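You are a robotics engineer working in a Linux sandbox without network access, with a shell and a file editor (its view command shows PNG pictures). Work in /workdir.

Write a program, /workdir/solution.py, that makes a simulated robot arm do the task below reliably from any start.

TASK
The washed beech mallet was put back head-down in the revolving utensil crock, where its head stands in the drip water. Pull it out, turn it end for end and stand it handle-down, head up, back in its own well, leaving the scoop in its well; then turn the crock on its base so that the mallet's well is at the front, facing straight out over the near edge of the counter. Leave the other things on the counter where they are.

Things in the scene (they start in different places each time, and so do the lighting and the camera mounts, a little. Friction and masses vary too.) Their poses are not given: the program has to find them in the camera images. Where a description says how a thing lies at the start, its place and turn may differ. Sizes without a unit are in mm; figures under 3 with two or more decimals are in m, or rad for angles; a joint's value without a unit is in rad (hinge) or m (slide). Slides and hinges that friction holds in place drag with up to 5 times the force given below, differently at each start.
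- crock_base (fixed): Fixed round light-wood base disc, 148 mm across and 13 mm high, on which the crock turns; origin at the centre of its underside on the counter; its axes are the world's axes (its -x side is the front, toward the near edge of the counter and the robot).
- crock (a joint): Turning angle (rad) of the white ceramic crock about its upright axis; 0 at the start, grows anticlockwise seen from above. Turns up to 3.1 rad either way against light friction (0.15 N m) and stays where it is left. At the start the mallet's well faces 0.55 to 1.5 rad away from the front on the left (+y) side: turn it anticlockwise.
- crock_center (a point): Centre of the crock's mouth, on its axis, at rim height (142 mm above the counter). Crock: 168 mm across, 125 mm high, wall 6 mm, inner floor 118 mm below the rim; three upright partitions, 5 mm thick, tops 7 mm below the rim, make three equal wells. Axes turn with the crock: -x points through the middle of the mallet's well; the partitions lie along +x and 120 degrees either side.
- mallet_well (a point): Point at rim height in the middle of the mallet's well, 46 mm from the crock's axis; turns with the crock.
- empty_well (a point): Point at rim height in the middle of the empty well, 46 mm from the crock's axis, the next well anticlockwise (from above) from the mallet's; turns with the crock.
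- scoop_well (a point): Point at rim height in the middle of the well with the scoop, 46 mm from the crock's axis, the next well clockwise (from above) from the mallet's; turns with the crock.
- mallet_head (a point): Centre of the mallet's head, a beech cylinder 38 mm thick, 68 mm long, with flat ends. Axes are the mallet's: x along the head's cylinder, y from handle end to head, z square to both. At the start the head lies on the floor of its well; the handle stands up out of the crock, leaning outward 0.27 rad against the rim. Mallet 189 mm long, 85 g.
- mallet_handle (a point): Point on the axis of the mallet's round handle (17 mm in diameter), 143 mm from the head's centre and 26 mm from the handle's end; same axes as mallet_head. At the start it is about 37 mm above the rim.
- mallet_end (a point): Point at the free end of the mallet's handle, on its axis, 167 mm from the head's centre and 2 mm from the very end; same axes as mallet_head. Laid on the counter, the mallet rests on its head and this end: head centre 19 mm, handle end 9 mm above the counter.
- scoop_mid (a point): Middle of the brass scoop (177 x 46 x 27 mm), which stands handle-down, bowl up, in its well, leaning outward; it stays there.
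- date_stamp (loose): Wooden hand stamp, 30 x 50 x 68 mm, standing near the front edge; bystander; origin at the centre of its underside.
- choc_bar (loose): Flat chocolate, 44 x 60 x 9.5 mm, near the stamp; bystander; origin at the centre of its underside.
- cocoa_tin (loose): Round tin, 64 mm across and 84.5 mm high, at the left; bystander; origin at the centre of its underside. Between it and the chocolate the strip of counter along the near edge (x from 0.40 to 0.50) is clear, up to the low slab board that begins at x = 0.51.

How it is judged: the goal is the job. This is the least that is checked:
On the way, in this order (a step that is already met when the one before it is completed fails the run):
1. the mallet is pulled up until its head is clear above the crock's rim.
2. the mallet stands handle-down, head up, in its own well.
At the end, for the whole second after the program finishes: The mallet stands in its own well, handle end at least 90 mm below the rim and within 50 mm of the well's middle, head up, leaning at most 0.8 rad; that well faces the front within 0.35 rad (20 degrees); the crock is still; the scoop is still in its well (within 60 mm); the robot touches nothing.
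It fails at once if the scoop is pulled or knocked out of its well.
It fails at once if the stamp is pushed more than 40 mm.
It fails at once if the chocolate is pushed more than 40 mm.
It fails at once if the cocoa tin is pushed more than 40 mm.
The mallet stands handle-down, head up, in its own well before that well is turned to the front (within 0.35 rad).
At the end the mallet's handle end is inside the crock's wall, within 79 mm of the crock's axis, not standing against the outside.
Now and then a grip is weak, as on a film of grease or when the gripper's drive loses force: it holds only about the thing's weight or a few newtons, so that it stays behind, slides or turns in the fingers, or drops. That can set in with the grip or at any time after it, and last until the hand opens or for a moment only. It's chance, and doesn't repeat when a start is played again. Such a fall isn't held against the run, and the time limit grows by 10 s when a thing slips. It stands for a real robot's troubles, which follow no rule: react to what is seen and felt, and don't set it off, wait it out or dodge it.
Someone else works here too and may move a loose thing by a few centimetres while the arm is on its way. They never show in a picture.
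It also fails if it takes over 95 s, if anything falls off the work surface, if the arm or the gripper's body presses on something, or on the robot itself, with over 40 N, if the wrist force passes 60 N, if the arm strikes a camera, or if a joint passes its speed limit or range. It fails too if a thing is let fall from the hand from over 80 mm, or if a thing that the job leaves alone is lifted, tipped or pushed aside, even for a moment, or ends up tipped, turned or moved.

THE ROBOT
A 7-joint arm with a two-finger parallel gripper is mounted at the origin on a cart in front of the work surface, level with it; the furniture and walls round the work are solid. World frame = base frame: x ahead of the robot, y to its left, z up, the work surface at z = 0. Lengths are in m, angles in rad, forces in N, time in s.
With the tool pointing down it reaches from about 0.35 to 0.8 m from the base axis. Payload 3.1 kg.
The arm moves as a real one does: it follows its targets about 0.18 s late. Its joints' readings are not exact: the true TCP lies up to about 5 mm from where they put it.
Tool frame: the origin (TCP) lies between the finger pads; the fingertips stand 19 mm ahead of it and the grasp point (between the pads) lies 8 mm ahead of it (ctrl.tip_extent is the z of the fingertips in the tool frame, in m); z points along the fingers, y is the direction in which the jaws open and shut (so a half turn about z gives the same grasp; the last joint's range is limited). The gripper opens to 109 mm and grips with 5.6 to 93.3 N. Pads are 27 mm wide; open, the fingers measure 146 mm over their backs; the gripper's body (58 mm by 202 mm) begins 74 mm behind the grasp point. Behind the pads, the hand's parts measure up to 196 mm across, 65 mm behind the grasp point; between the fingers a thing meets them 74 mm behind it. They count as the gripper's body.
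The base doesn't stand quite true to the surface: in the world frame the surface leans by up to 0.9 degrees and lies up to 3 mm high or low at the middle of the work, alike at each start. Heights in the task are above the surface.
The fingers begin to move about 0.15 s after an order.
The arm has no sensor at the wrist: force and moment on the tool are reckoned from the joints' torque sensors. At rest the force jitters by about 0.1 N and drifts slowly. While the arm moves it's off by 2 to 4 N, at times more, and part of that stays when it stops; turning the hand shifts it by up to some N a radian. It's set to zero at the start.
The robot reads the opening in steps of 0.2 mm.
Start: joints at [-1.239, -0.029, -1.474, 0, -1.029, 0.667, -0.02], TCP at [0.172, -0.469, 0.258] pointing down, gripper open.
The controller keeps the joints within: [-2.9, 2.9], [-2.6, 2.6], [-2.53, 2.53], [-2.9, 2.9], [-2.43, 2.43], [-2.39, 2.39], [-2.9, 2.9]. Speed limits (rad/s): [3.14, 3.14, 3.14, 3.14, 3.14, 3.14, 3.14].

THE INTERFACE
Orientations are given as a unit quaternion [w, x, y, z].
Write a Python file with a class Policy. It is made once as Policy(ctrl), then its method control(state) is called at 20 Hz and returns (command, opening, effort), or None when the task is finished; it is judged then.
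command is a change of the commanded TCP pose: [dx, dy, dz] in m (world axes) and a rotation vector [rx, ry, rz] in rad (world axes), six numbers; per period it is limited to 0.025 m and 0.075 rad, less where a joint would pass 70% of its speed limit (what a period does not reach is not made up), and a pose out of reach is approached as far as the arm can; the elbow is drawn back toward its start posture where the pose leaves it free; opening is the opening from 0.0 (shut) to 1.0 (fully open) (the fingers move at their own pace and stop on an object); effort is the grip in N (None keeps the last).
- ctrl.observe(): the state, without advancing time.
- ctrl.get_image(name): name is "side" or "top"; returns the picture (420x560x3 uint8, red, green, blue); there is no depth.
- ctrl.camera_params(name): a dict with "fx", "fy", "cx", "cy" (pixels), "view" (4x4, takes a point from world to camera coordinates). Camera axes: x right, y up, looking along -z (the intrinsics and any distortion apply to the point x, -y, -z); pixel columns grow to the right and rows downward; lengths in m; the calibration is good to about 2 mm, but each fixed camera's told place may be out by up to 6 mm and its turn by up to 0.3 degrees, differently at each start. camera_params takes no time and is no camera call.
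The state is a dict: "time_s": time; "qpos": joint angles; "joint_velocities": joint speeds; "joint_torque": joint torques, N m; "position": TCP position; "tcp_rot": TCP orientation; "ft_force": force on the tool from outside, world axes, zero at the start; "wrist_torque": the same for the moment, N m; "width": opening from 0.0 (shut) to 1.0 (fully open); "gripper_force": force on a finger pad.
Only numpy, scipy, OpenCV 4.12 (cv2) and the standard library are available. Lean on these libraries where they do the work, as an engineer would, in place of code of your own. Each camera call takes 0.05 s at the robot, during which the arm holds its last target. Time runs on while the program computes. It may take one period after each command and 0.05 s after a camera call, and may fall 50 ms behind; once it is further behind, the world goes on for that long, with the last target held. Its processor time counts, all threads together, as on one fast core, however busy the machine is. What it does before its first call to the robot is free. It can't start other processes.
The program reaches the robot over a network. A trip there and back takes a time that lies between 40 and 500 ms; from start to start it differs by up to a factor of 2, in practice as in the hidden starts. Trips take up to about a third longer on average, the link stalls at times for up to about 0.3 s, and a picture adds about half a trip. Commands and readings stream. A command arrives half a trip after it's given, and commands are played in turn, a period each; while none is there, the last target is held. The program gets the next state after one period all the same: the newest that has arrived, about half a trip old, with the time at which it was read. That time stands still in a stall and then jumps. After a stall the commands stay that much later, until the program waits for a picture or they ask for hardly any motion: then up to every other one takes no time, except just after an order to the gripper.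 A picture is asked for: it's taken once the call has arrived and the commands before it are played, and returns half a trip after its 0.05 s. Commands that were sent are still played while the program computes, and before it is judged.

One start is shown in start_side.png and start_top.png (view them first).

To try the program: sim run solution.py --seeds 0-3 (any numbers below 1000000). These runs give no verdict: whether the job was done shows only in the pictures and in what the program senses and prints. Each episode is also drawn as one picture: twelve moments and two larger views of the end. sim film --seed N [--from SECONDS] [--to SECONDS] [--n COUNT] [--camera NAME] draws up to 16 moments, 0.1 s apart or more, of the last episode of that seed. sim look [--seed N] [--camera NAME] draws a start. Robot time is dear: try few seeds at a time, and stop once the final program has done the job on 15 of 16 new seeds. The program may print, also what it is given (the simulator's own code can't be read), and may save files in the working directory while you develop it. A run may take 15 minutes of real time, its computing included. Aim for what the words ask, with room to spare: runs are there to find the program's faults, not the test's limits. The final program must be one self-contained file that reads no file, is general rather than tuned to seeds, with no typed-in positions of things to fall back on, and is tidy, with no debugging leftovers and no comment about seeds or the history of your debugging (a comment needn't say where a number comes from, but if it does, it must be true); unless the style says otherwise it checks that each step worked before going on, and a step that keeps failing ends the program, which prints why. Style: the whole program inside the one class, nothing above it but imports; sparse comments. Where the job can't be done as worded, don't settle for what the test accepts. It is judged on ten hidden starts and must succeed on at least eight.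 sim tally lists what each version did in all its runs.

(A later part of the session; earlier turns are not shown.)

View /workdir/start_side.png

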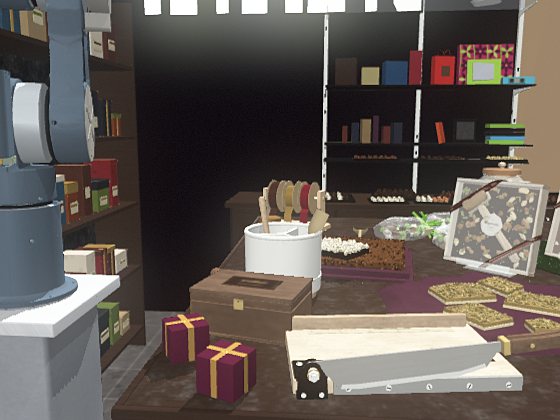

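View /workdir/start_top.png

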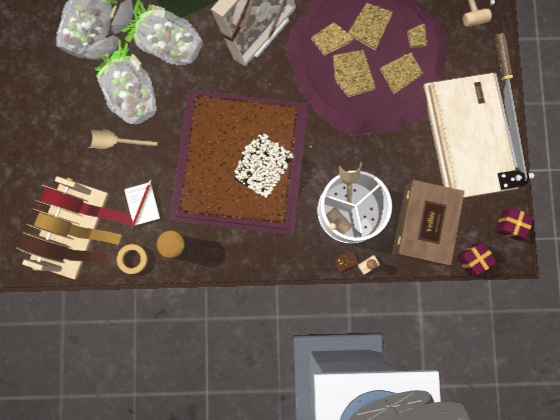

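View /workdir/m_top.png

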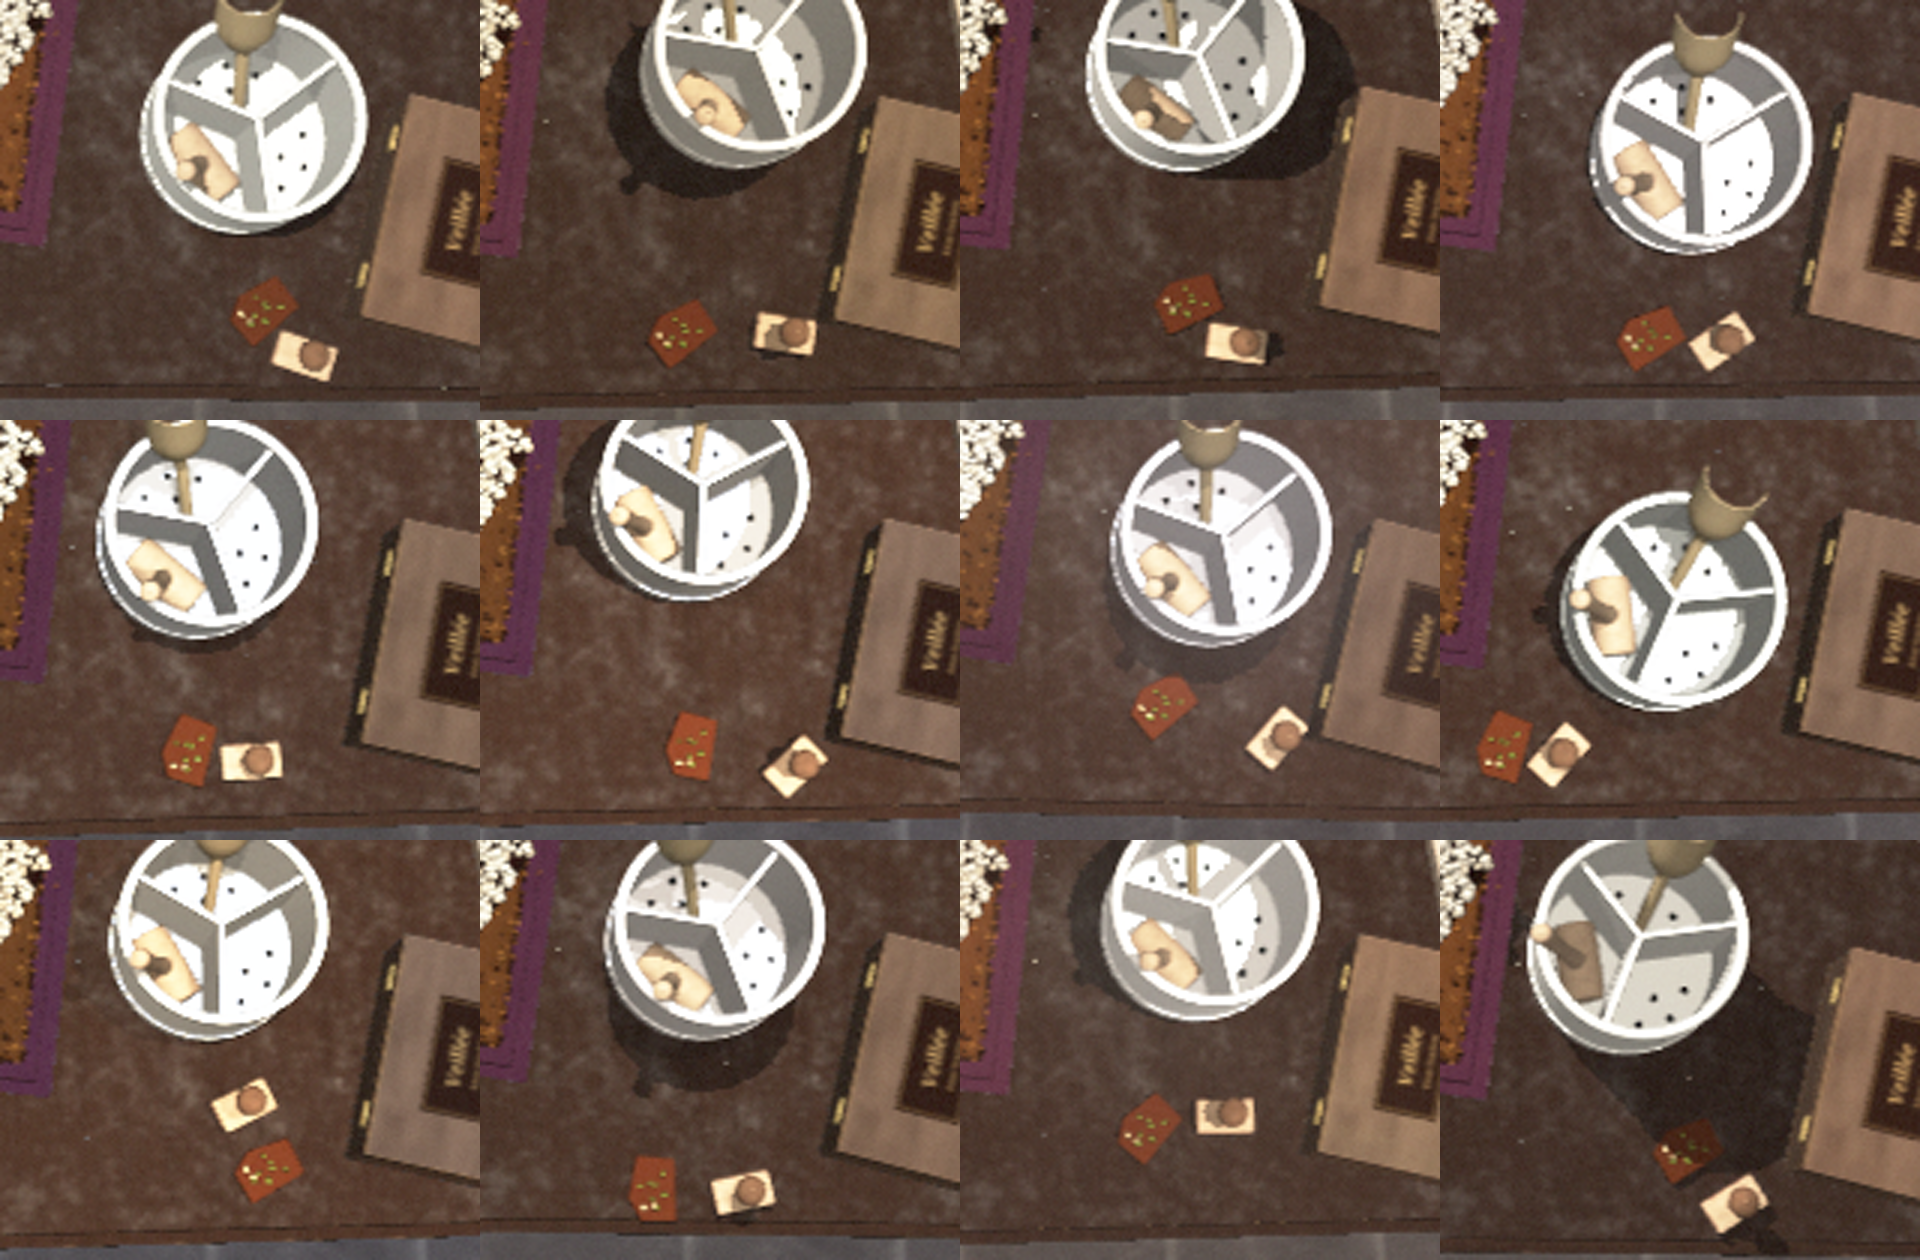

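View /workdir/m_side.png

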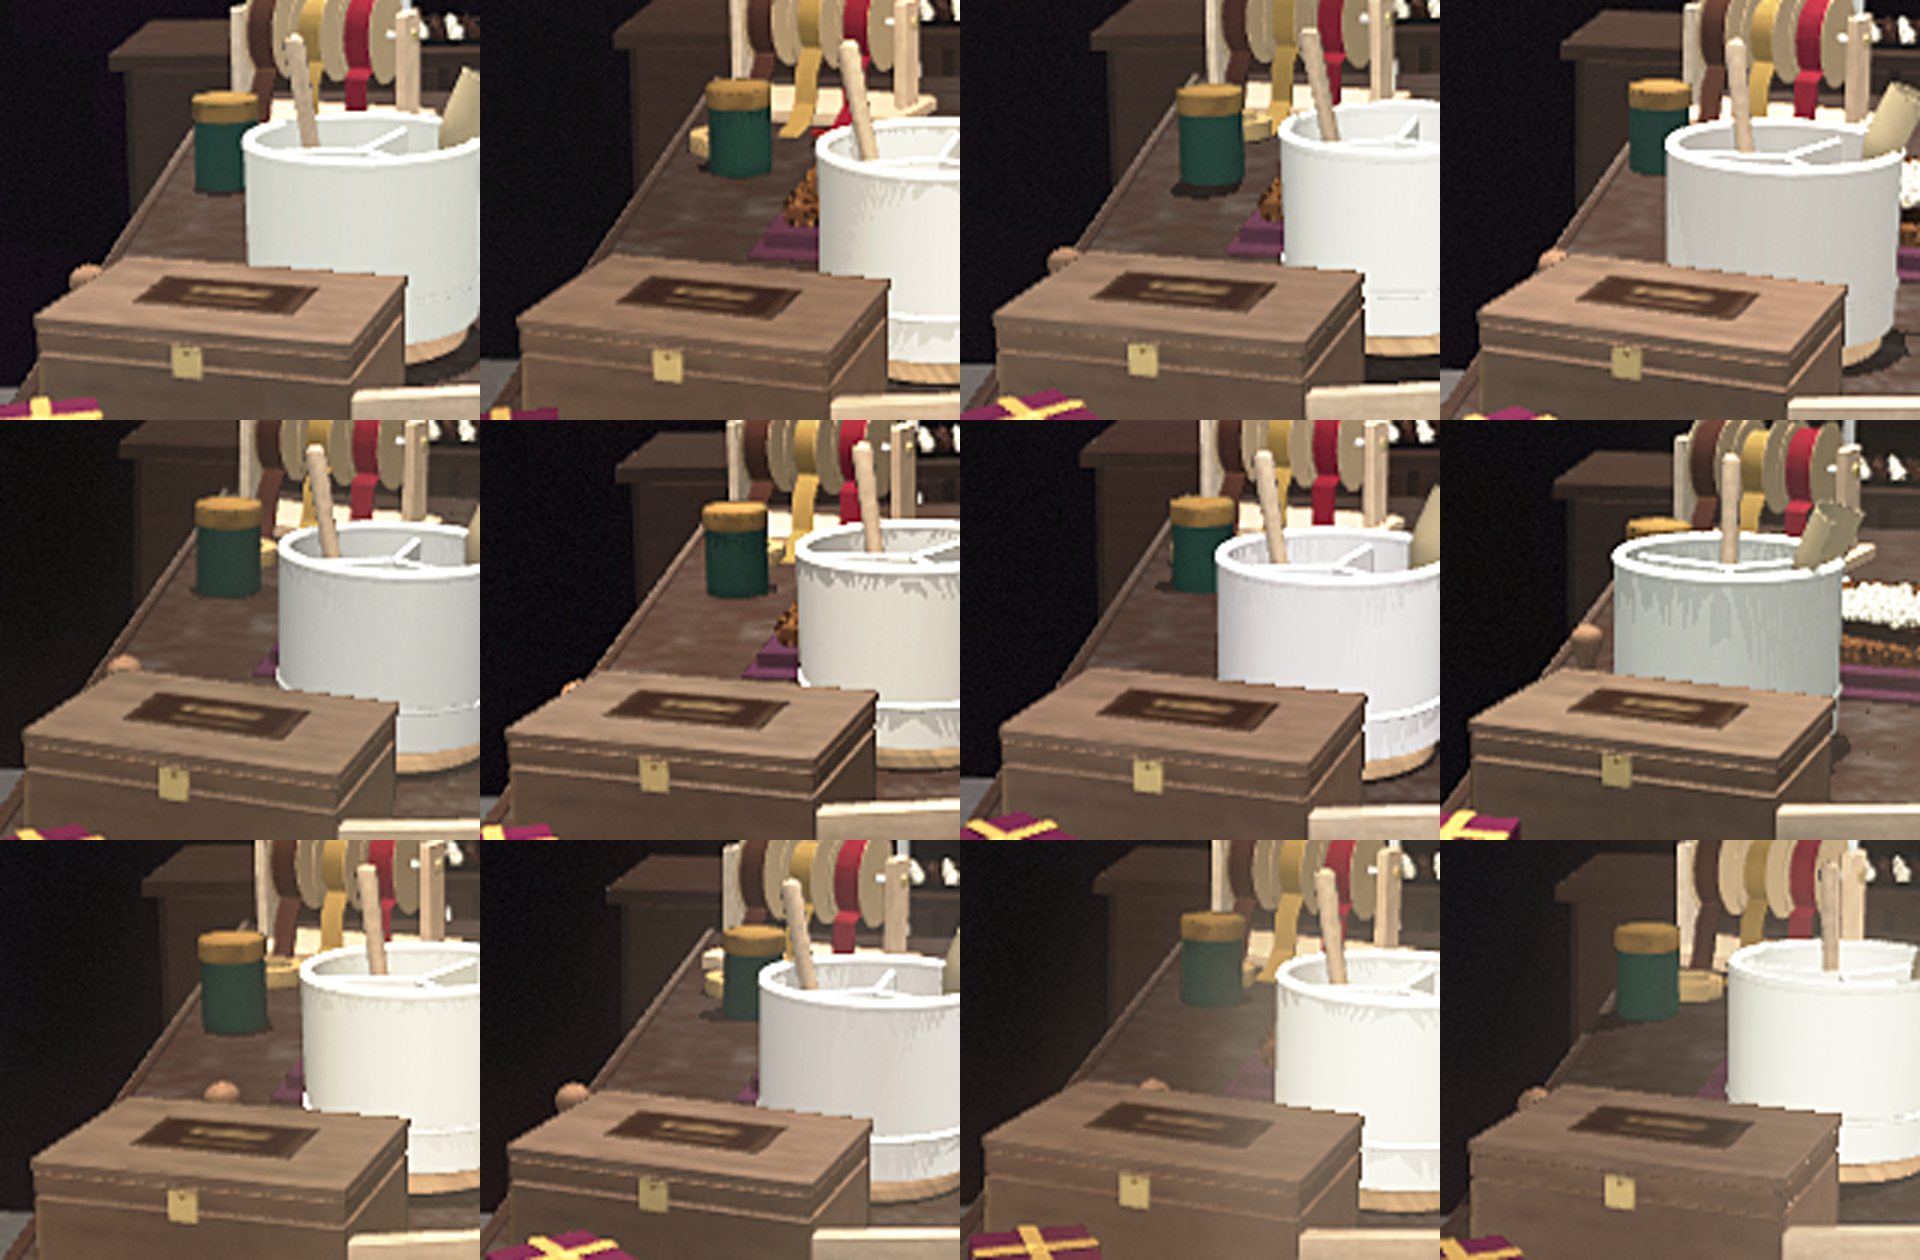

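```bash
cd /workdir; cat > probe.py <<'E'
import numpy as np, cv2, pickle
from scipy.spatial.transform import Rotation as R
class Policy:
    def __init__(s, ctrl):
        s.c=ctrl; s.st=ctrl.observe(); s.p=s.st['position'].copy(); s.R=R.from_quat(np.roll(s.st['tcp_rot'],-1)); s.o=1.
        s.log=[]; s.pics=[]; s.g=s.run()
    def control(s,st):
        s.st=st; s.log.append((st,s.p.copy(),s.R.as_matrix(),s.o)); return next(s.g,None)
    def ori(s,az,b):
        u=np.array([np.cos(az),np.sin(az),0]); z=-(np.cos(b)*np.array([0,0,1])+np.sin(b)*u); y=np.array([u[1],-u[0],0])
        return R.from_matrix(np.c_[np.cross(y,z),y,z])
    def move(s,p,Q):
        d=np.array(p)-s.p; r=(Q*s.R.inv()).as_rotvec(); n=int(max(np.linalg.norm(d)/.25,np.linalg.norm(r)/.8,.3)*20)
        t=np.linspace(0,1,n+1); 
        for k in np.diff(3*t*t-2*t**3):
            s.p=s.p+k*d; s.R=R.from_rotvec(k*r)*s.R
            yield np.r_[k*d,k*r],s.o,40
    def wait(s,n):
        for i in range(n): yield np.zeros(6),s.o,40
    def pic(s):
        yield from s.wait(25)
        d={n:(s.c.get_image(n),s.c.camera_params(n)) for n in('top','side')}; d['st']=s.c.observe(); s.pics.append(d)
        print(s.st['time_s'],d['st']['time_s'],(s.st['position']-s.p).round(4),(R.from_quat(np.roll(s.st['tcp_rot'],-1))*s.R.inv()).as_rotvec().round(3),s.st['qpos'].round(2),s.st['ft_force'].round(1))
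    def run(s):
        yield from s.pic()
        yield from s.move([.42,-.25,.36],s.ori(2.6,0))
        yield from s.move([.50,.15,.30],s.ori(2.2,-.5)); yield from s.pic()
        s.o=0; yield from s.wait(15); yield from s.pic()
        yield from s.move([.45,.22,.25],s.ori(1.57,-.9)); yield from s.pic()
        s.o=1; yield from s.wait(15); yield from s.pic()
        yield from s.move([.45,.3,.25],s.ori(1.57,0)); yield from s.pic()
        s.o=0; yield from s.wait(15); yield from s.pic()
        yield from s.move([.45,.35,.2],s.ori(1.57,.9)); yield from s.pic()
        yield from s.move([.5,.15,.32],s.ori(2.5,.9)); yield from s.pic()
        yield from s.move([.5,.0,.32],s.ori(3.14,0)); yield from s.pic()
        pickle.dump((s.log,s.pics),open('probe.pkl','wb'))
E
sim run probe.py --seeds 0; ls pics
python3 -c "
import pickle,numpy as np,cv2,scipy
print(scipy.__version__)
L,P=pickle.load(open('probe.pkl','rb'))
for n in('top','side'):
    T=[p[n][0] for p in P[1:]]
    cv2.imwrite(f'm_{n}.png',np.vstack([np.hstack(T[i:i+3]) for i in(0,3,6)])[...,::-1])
"
```

View /workdir/m_top.png

View /workdir/m_side.png

```text
seed 0: ran (28.72 s)
  peaks (forces smoothed over 0.04 s; joint_speed as a share of its limit): {'wrist_N': 1.78, 'joint_speed': 0.68}
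  printed:
    1.2 1.6 [ 0. -0.  0.] [-0. -0.  0.] [-1.24 -0.02 -1.47  0.   -1.03  0.67 -0.02] [ 0.1 -0.6 -0.1]
    5.8 6.2 [ 0.0003 -0.0022  0.0043] [-0.009 -0.006  0.001] [-0.07  0.29 -1.14  0.41 -1.01  1.01  0.99] [-3.6 -0.5  2.5]
    8.2 8.5917 [ 0.    -0.002  0.004] [-0.009 -0.005  0.001] [-0.07  0.29 -1.14  0.41 -1.    1.01  0.99] [-1.6  0.6  1.7]
    10.7417 11.1417 [-0.0002 -0.002   0.0038] [-0.01   0.002  0.001] [-0.35 -0.06 -1.84  0.83 -1.1   0.6   1.19] [ 2.9 -2.7  6.5]
    13.1417 13.5417 [ 0.0001 -0.0021  0.0041] [-0.01   0.001  0.001] [-0.35 -0.06 -1.84  0.83 -1.12  0.59  1.19] [ 2.8 -2.8  5.1]
    15.8917 16.2917 [ 0.0003 -0.0019  0.0045] [-0.01   0.001 -0.   ] [ 0.57  0.1  -1.35 -0.01 -0.99  0.7   2.14] [ 2.3 -0.6 -1.5]
    18.2917 18.6917 [ 0.0001 -0.0021  0.0041] [-0.01   0.002 -0.   ] [ 0.57  0.1  -1.36 -0.01 -0.98  0.71  2.14] [ 2.1 -0.7 -2. ]
    21.0417 21.4417 [ 0.0003 -0.0022  0.0043] [-0.011  0.    -0.001] [ 1.    1.   -0.64 -0.58 -0.74  1.5   2.38] [ 3.  -4.3 -6.8]
    23.8417 24.2417 [ 0.0001 -0.0022  0.004 ] [-0.007 -0.008 -0.001] [ 1.04 -0.25 -1.91 -0.9  -1.07  0.53  1.71] [-3.2 -3.  -6.6]
    26.8417 27.375 [ 0.0003 -0.0017  0.0044] [-0.003 -0.014 -0.002] [-0.02 -0.04 -1.35 -0.   -1.07  0.75 -0.02] [-10.9  -5.7  -1.4]
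seed 0 drawn, picture: /workdir/pics/film_13_0.png
1 run
film_13_0.png
look_1.png
1.16.1
```

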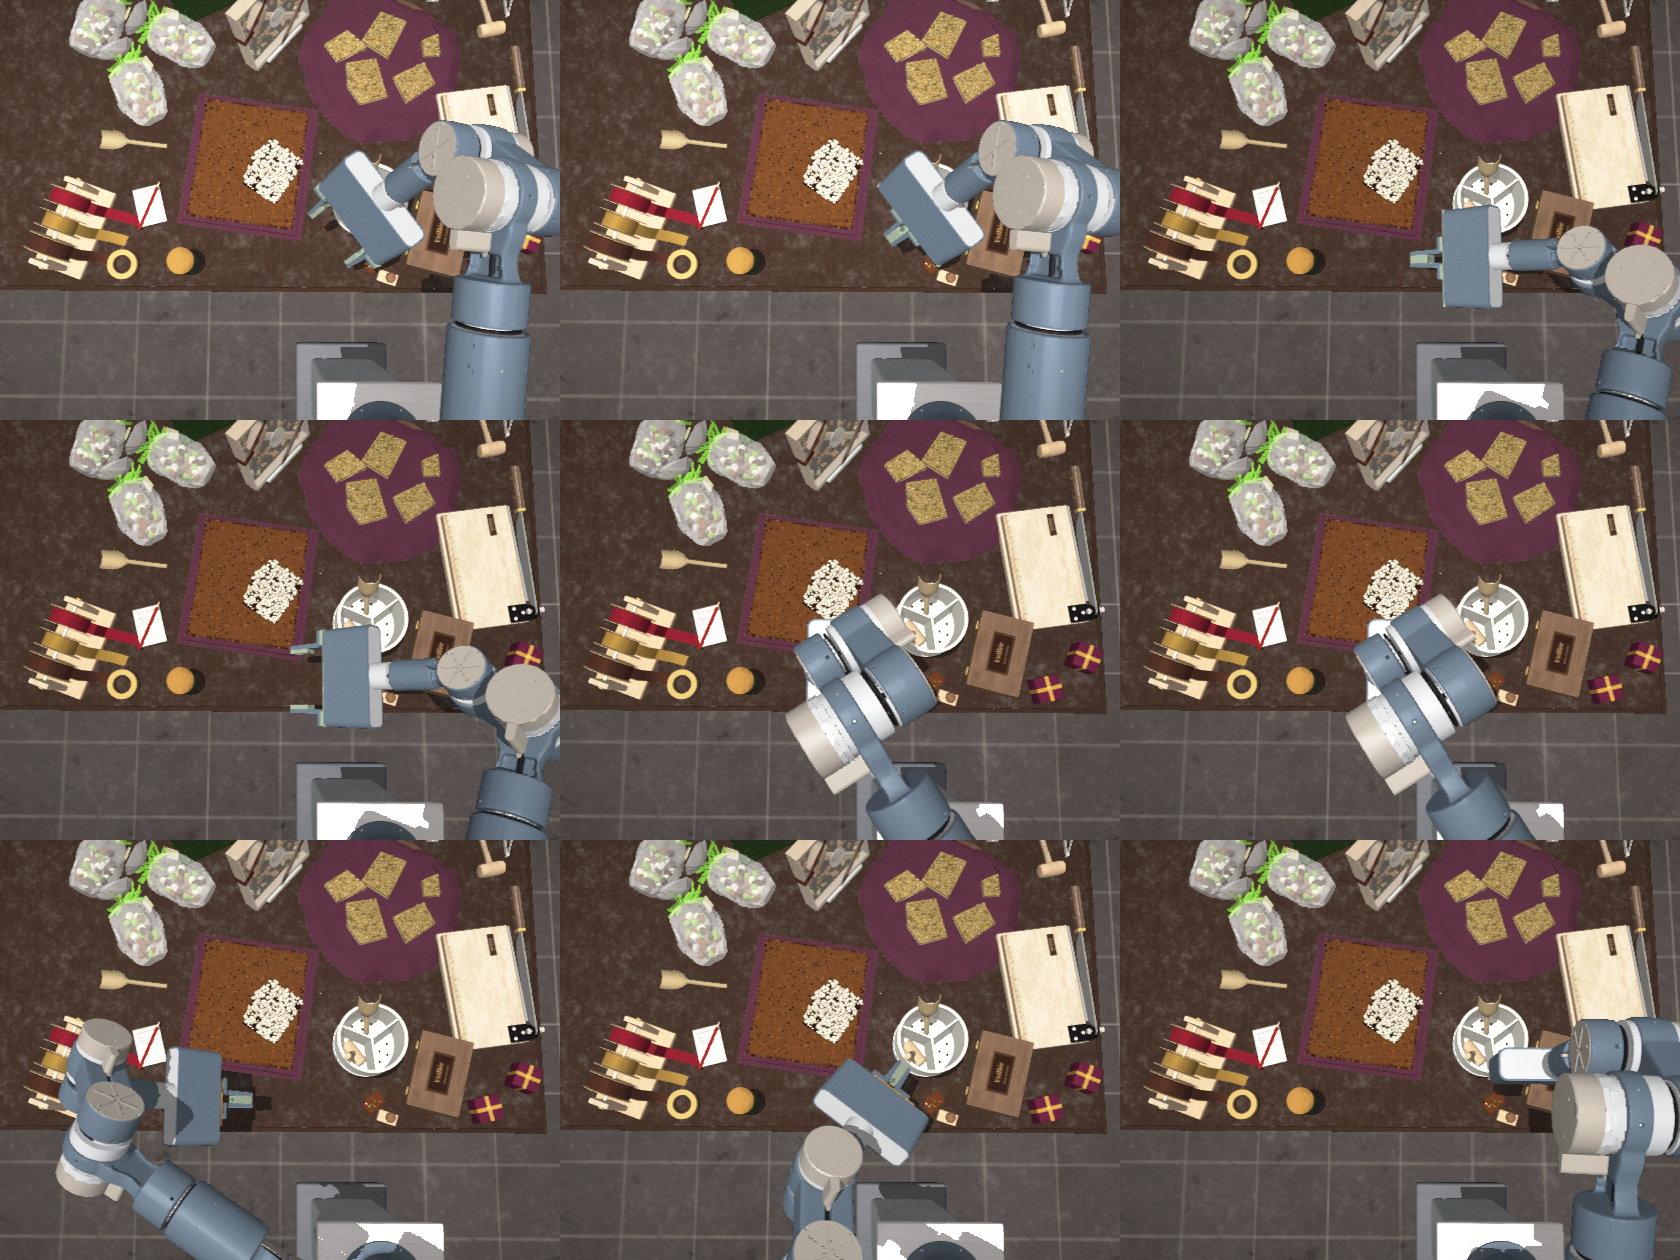

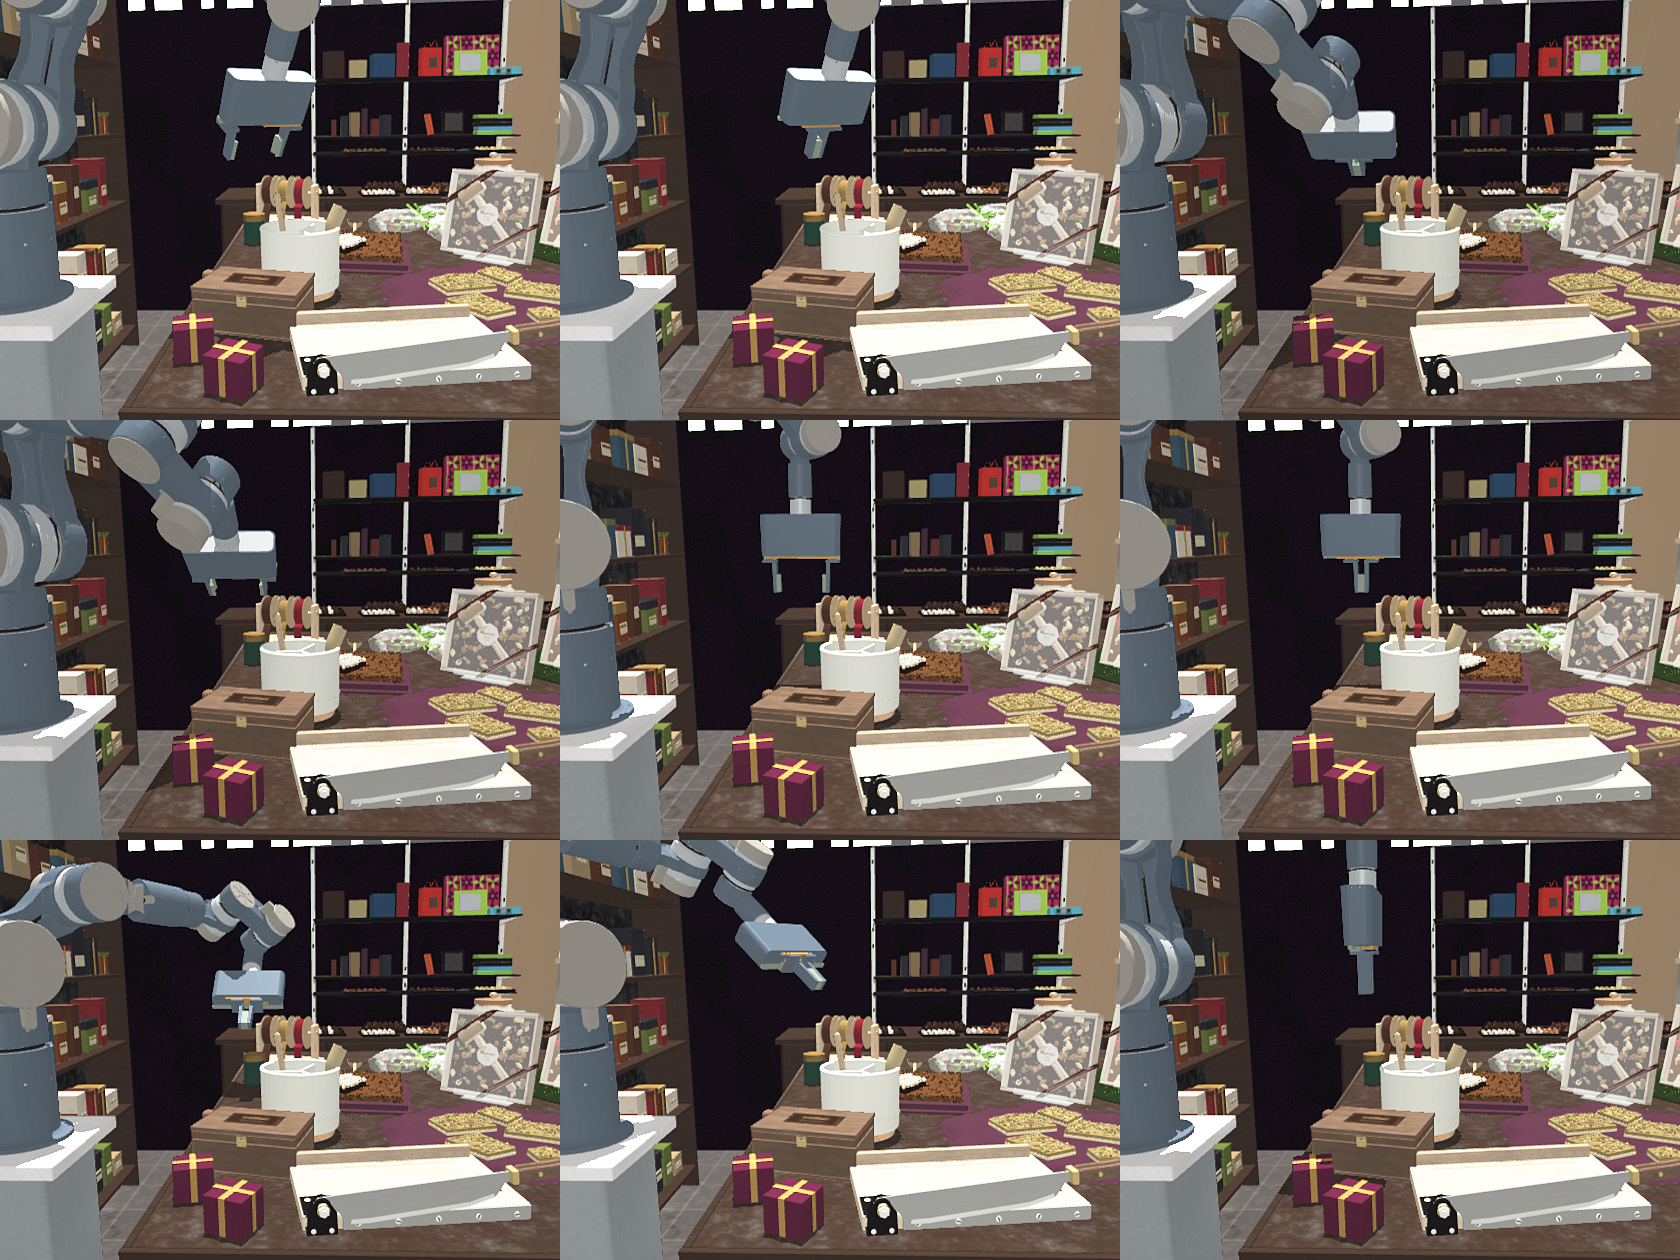

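```bash
cd /workdir; cat > kin.py <<'E'
import pickle,numpy as np,cv2
from scipy.spatial.transform import Rotation as R
from scipy.optimize import least_squares
np.set_printoptions(precision=4,suppress=True,linewidth=170)
L,P=pickle.load(open('probe.pkl','rb'))
for l in L[20:50:2]+L[95:150:2]: print(l[0]['time_s'],l[0]['position'],l[1],l[3],round(l[0]['width'],3),l[0]['gripper_force'],l[0]['ft_force'])
Q=np.array([l[0]['qpos'] for l in L[::3]]);X=np.array([l[0]['position'] for l in L[::3]]);RR=R.from_quat([np.roll(l[0]['tcp_rot'],-1) for l in L[::3]])
import itertools
best=[]
for sg in itertools.product([1,-1],repeat=6):
    ax=np.array([[0,0,1],[0,1,0],[0,1,0],[0,0,1],[0,1,0],[0,1,0],[0,0,1]])*np.r_[1,sg][:,None]
    r=R.identity(len(Q));A=[]
    for i in range(7): r=r*R.from_rotvec(Q[:,i:i+1]*ax[i]);A.append(r.as_matrix())
    d=r.inv()*RR; e=(d*d.mean().inv()).magnitude().max()
    if e<.05:
        A=np.concatenate(A,2).reshape(-1,21); x=np.linalg.lstsq(A,X.ravel(),rcond=1e-5)[0]
        print(sg,e,d.mean().as_rotvec(),x.reshape(7,3),abs(A@x-X.ravel()).max())
def proj(c,p):
    q=c['view']@np.r_[p,1]; return np.array([c['cx']+c['fx']*q[0]/-q[2],c['cy']-c['fy']*q[1]/-q[2]])
T=[]
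for n,i in[('top',4),('top',7),('top',1),('side',5),('side',9),('side',1)]:
    im,c=P[i][n];st=P[i]['st'];M=R.from_quat(np.roll(st['tcp_rot'],-1)).as_matrix();p=st['position']
    u,v=proj(c,p-.08*M[:,2]).astype(int)-64
    t=cv2.resize(im[v:v+128,u:u+128],None,fx=5,fy=5,interpolation=cv2.INTER_CUBIC)
    w=st['width']*.0545
    for a in(1,-1):
        for b in(1,-1):
            for k in([.029,.101,-.066],[.029,.101,-.18],[.0135,w,.019],[.0135,w+.0185,.019]):
                cv2.circle(t,tuple(((proj(c,p+M@(np.array(k)*[a,b,1]))-[u,v]+.5)*5).astype(int)),2,(255,0,0),-1)
    T.append(t)
cv2.imwrite('m.png',np.vstack([np.hstack(T[:3]),np.hstack(T[3:])])[...,::-1])
E
python3 kin.py
```

View /workdir/m.png

```text
0.95 [ 0.1722 -0.4673  0.2535] [ 0.1722 -0.4673  0.2534] 1.0 1.0 0.0 [ 0.0036 -0.7304  0.0307]
1.05 [ 0.1722 -0.4673  0.2535] [ 0.1722 -0.4673  0.2534] 1.0 1.0 0.0 [ 0.0179 -0.6827 -0.0228]
1.15 [ 0.1722 -0.4673  0.2535] [ 0.1722 -0.4673  0.2534] 1.0 1.0 0.0 [ 0.0795 -0.641  -0.0269]
1.65 [ 0.1722 -0.4673  0.2535] [ 0.1732 -0.4664  0.2539] 1.0 1.0 0.0 [ 0.21   -0.534   0.0519]
1.75 [ 0.1722 -0.4673  0.2535] [ 0.1807 -0.4598  0.2571] 1.0 1.0 0.0 [ 0.2957 -0.5616 -0.0449]
1.85 [ 0.1723 -0.4672  0.2535] [ 0.1946 -0.4477  0.2631] 1.0 1.0 0.0 [-0.2772 -1.0897 -0.4221]
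1.95 [ 0.176  -0.4651  0.2561] [ 0.2135 -0.431   0.2712] 1.0 1.0 0.0 [-1.3631  0.7638 -2.3009]
2.05 [ 0.186  -0.4577  0.2622] [ 0.2365 -0.4109  0.2811] 1.0 1.0 0.0 [-1.3887 -1.7033 -1.1511]
2.15 [ 0.2016 -0.4443  0.2698] [ 0.2621 -0.3885  0.2921] 1.0 1.0 0.0 [-2.9955  0.4149 -0.7008]
2.25 [ 0.2217 -0.4272  0.2787] [ 0.2892 -0.3647  0.3038] 1.0 1.0 0.0 [-3.5316 -0.6914 -0.574 ]
2.35 [ 0.2451 -0.4065  0.2884] [ 0.3167 -0.3406  0.3156] 1.0 1.0 0.0 [-2.8487 -1.4339 -2.2467]
2.45 [ 0.2708 -0.3838  0.2994] [ 0.3432 -0.3173  0.327 ] 1.0 1.0 0.0 [-3.8948  0.5211 -0.8767]
2.55 [ 0.2981 -0.3604  0.3114] [ 0.3676 -0.2959  0.3375] 1.0 1.0 0.0 [-2.8674 -0.3677 -0.8448]
2.65 [ 0.3251 -0.3366  0.3233] [ 0.3887 -0.2774  0.3466] 1.0 1.0 0.0 [-5.1228 -0.0284 -2.5565]
2.75 [ 0.3507 -0.3137  0.3353] [ 0.4053 -0.2629  0.3537] 1.0 1.0 0.0 [-4.5694 -0.7955  0.2259]
5.1 [0.5002 0.1469 0.304 ] [0.5  0.15 0.3 ] 1.0 1.0 0.0 [-3.7028 -0.3186  2.512 ]
5.2 [0.5003 0.1473 0.3042] [0.5  0.15 0.3 ] 1.0 1.0 0.0 [-4.1954 -1.0845  3.2592]
5.3 [0.5002 0.1475 0.3041] [0.5  0.15 0.3 ] 1.0 1.0 0.0 [-3.3669 -0.6694  2.7921]
5.4 [0.5003 0.1477 0.3043] [0.5  0.15 0.3 ] 1.0 1.0 0.0 [-3.4899 -0.3284  2.9189]
5.5 [0.5002 0.1478 0.3042] [0.5  0.15 0.3 ] 1.0 1.0 0.0 [-3.4982 -0.6993  2.7038]
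5.6 [0.5003 0.1478 0.3043] [0.5  0.15 0.3 ] 1.0 1.0 0.0 [-3.6239 -0.6015  2.9291]
5.7 [0.5003 0.1478 0.3042] [0.5  0.15 0.3 ] 1.0 1.0 0.0 [-3.5    -0.9701  2.5022]
5.8 [0.5003 0.1478 0.3043] [0.5  0.15 0.3 ] 1.0 1.0 0.0 [-3.6035 -0.4729  2.5424]
6.3 [0.5001 0.1479 0.304 ] [0.5  0.15 0.3 ] 0 1.0 0.0 [-2.99   -0.0597  2.1093]
6.4 [0.5001 0.1479 0.304 ] [0.5  0.15 0.3 ] 0 1.0 0.0 [-2.8841 -0.073   2.1469]
6.5 [0.5001 0.1479 0.304 ] [0.5  0.15 0.3 ] 0 0.959 0.0 [-2.9338 -0.0067  2.2768]
6.6 [0.5001 0.1479 0.304 ] [0.5  0.15 0.3 ] 0 0.8 0.0 [-2.9309 -0.0771  2.3563]
6.7 [0.5001 0.1479 0.304 ] [0.5  0.15 0.3 ] 0 0.618 0.0 [-2.927   0.2592  2.2414]
6.8 [0.5001 0.1479 0.3039] [0.5  0.15 0.3 ] 0 0.434 0.0 [-3.193   0.3103  2.2615]
6.9 [0.5001 0.1479 0.3039] [0.5  0.15 0.3 ] 0 0.25 0.0 [-3.2195  0.3203  2.3998]
7.0 [0.5001 0.1479 0.3039] [0.5  0.15 0.3 ] 0 0.068 0.0 [-3.332   0.4875  2.1463]
7.1 [0.5001 0.1479 0.3039] [0.5  0.15 0.3 ] 0 0.008 0.0 [-3.3933  0.4931  2.1867]
7.2 [0.5    0.1479 0.3039] [0.5  0.15 0.3 ] 0 0.004 0.0 [-3.0818  0.94    2.0608]
7.3 [0.5001 0.1479 0.3041] [0.5  0.15 0.3 ] 0 0.004 0.0 [-2.6138  0.2493  1.7429]
7.4 [0.5001 0.1479 0.3041] [0.5  0.15 0.3 ] 0 0.004 0.0 [-2.6728  0.1418  1.7324]
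7.5 [0.5001 0.1479 0.3041] [0.5  0.15 0.3 ] 0 0.004 0.0 [-2.3592  0.1303  1.7481]
7.6 [0.5001 0.1479 0.3041] [0.5  0.15 0.3 ] 0 0.004 0.0 [-2.0701  0.3112  1.668 ]
7.7 [0.5    0.1479 0.304 ] [0.5  0.15 0.3 ] 0 0.004 0.0 [-1.9592  0.6301  1.5961]
7.8 [0.5001 0.1479 0.304 ] [0.5  0.15 0.3 ] 0 0.004 0.0 [-1.8067  0.821   1.5159]
7.9 [0.5    0.1479 0.304 ] [0.5  0.15 0.3 ] 0 0.004 0.0 [-1.7038  0.8211  1.6221]
8.0 [0.5   0.148 0.304] [0.5  0.15 0.3 ] 0 0.004 0.0 [-1.8884  0.5916  1.5758]
8.1 [0.5   0.148 0.304] [0.5  0.15 0.3 ] 0 0.004 0.0 [-1.5477  0.8607  1.6574]
8.2 [0.5   0.148 0.304] [0.5  0.15 0.3 ] 0 0.004 0.0 [-1.626   0.6402  1.6836]
(1, -1, 1, -1, 1, 1) 6.807152280037716e-16 [ 0. -0.  0.] [[-0.      0.0057  0.366 ]
 [-0.      0.0057  0.2961]
 [ 0.      0.0057  0.2144]
 [-0.     -0.0023  0.2144]
 [ 0.     -0.0023  0.1346]
 [ 0.     -0.0023  0.1762]
 [-0.      0.      0.1762]] 6.661338147750939e-16
```

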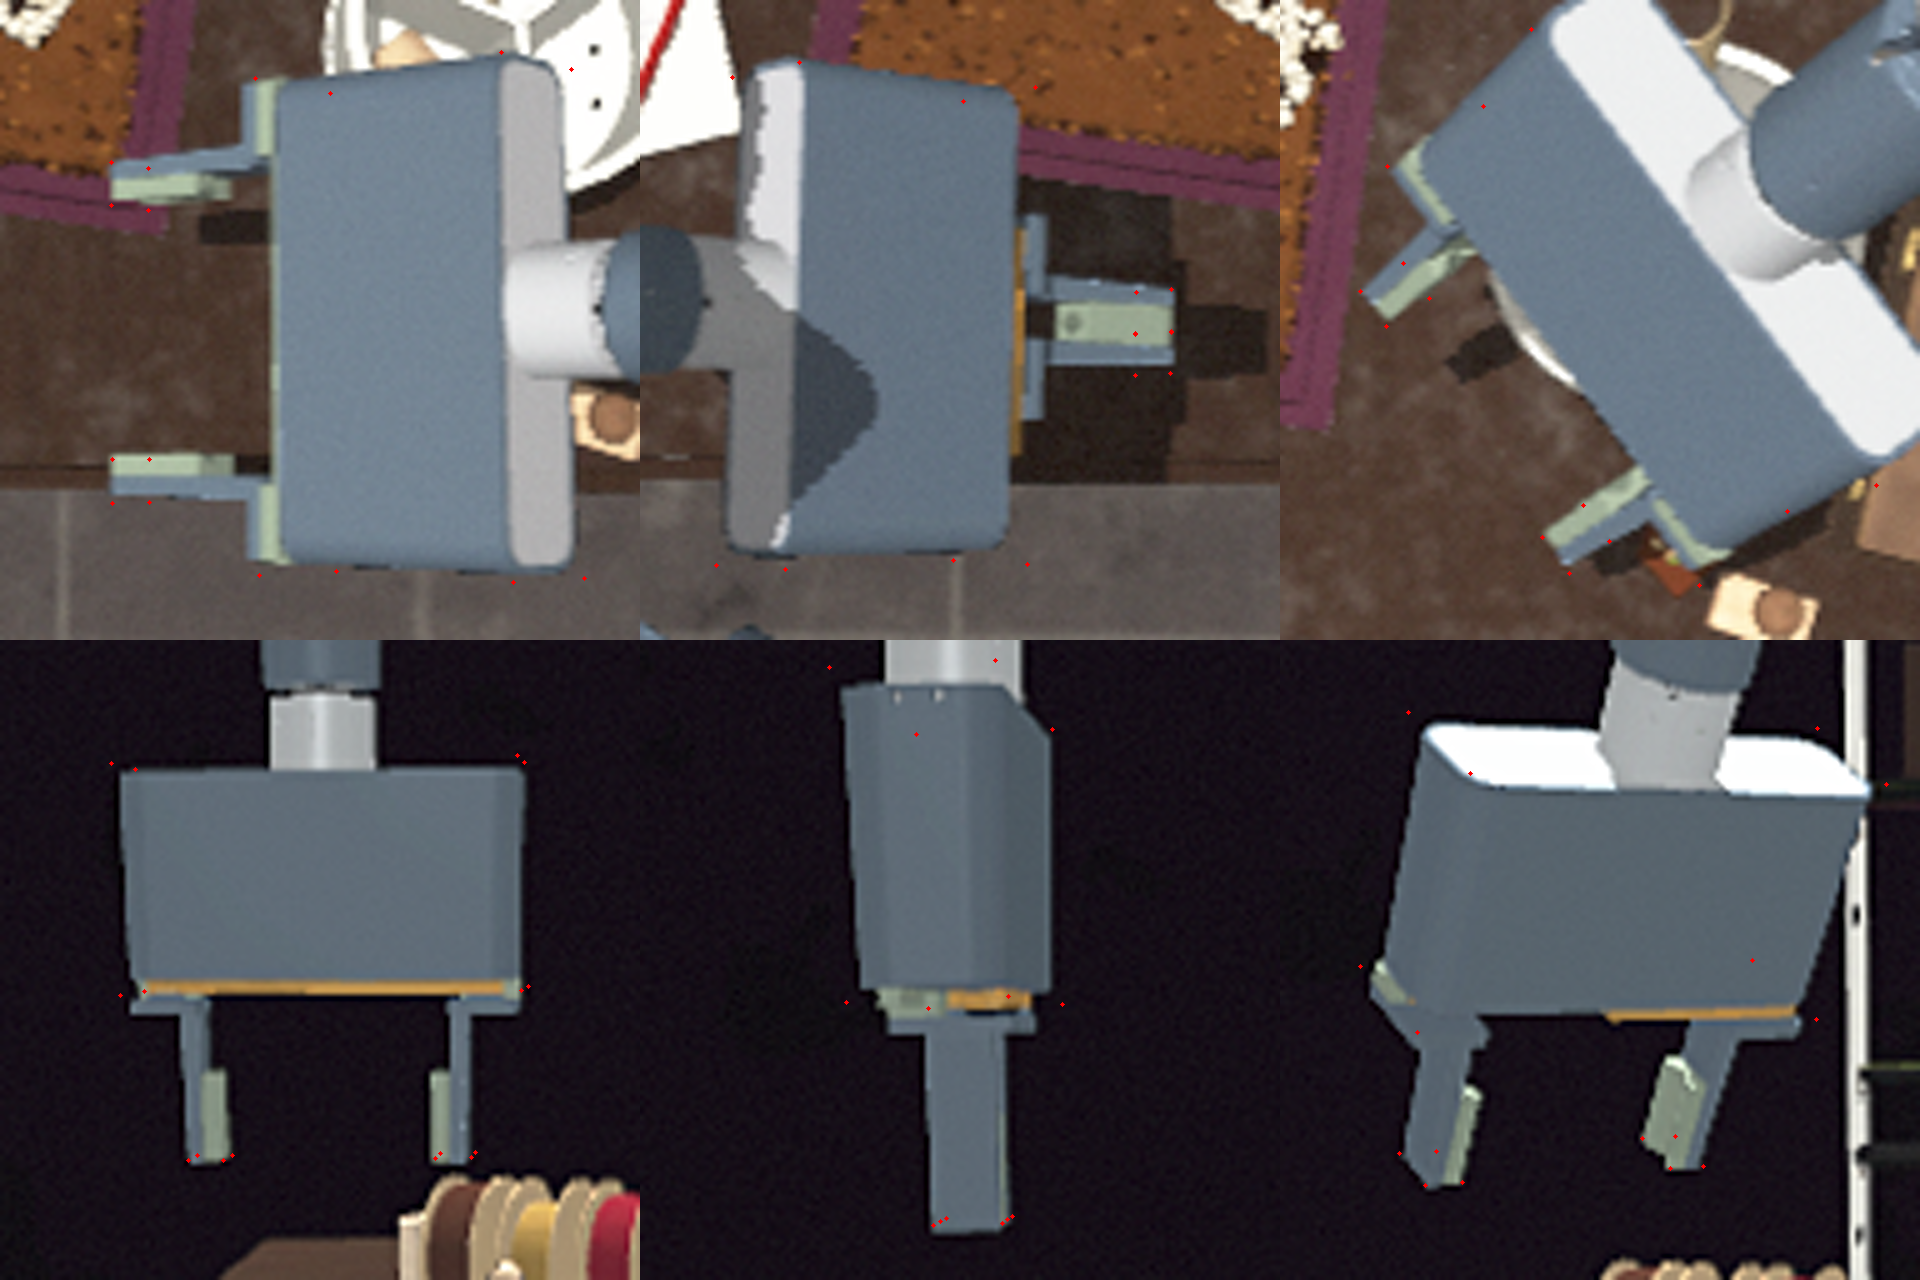

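```bash
cd /workdir; cat > rect.py <<'E'
import pickle,numpy as np,cv2
def proj(c,p):
    q=p@c['view'][:3,:3].T+c['view'][:3,3]; return np.stack([c['cx']+c['fx']*q[...,0]/-q[...,2],c['cy']-c['fy']*q[...,1]/-q[...,2]],-1)
T=[]
for s in range(12):
    im,c=pickle.load(open(f'data/a{s}.pkl','rb'))['top']
    X,Y=np.meshgrid(np.arange(.75,.35,-.00125),np.arange(.65,-.15,-.00125),indexing='ij')
    t=cv2.remap(im,proj(c,np.stack([X,Y,X*0+.0],-1)).astype('f4'),None,cv2.INTER_CUBIC)
    t[40::80,::4]=(0,255,0);t[::4,40::80]=(0,255,0)
    T.append(t)
cv2.imwrite('m.png',np.vstack([np.hstack(T[i:i+3]) for i in(0,3,6,9)])[...,::-1])
E
python3 rect.py
```

View /workdir/m.png

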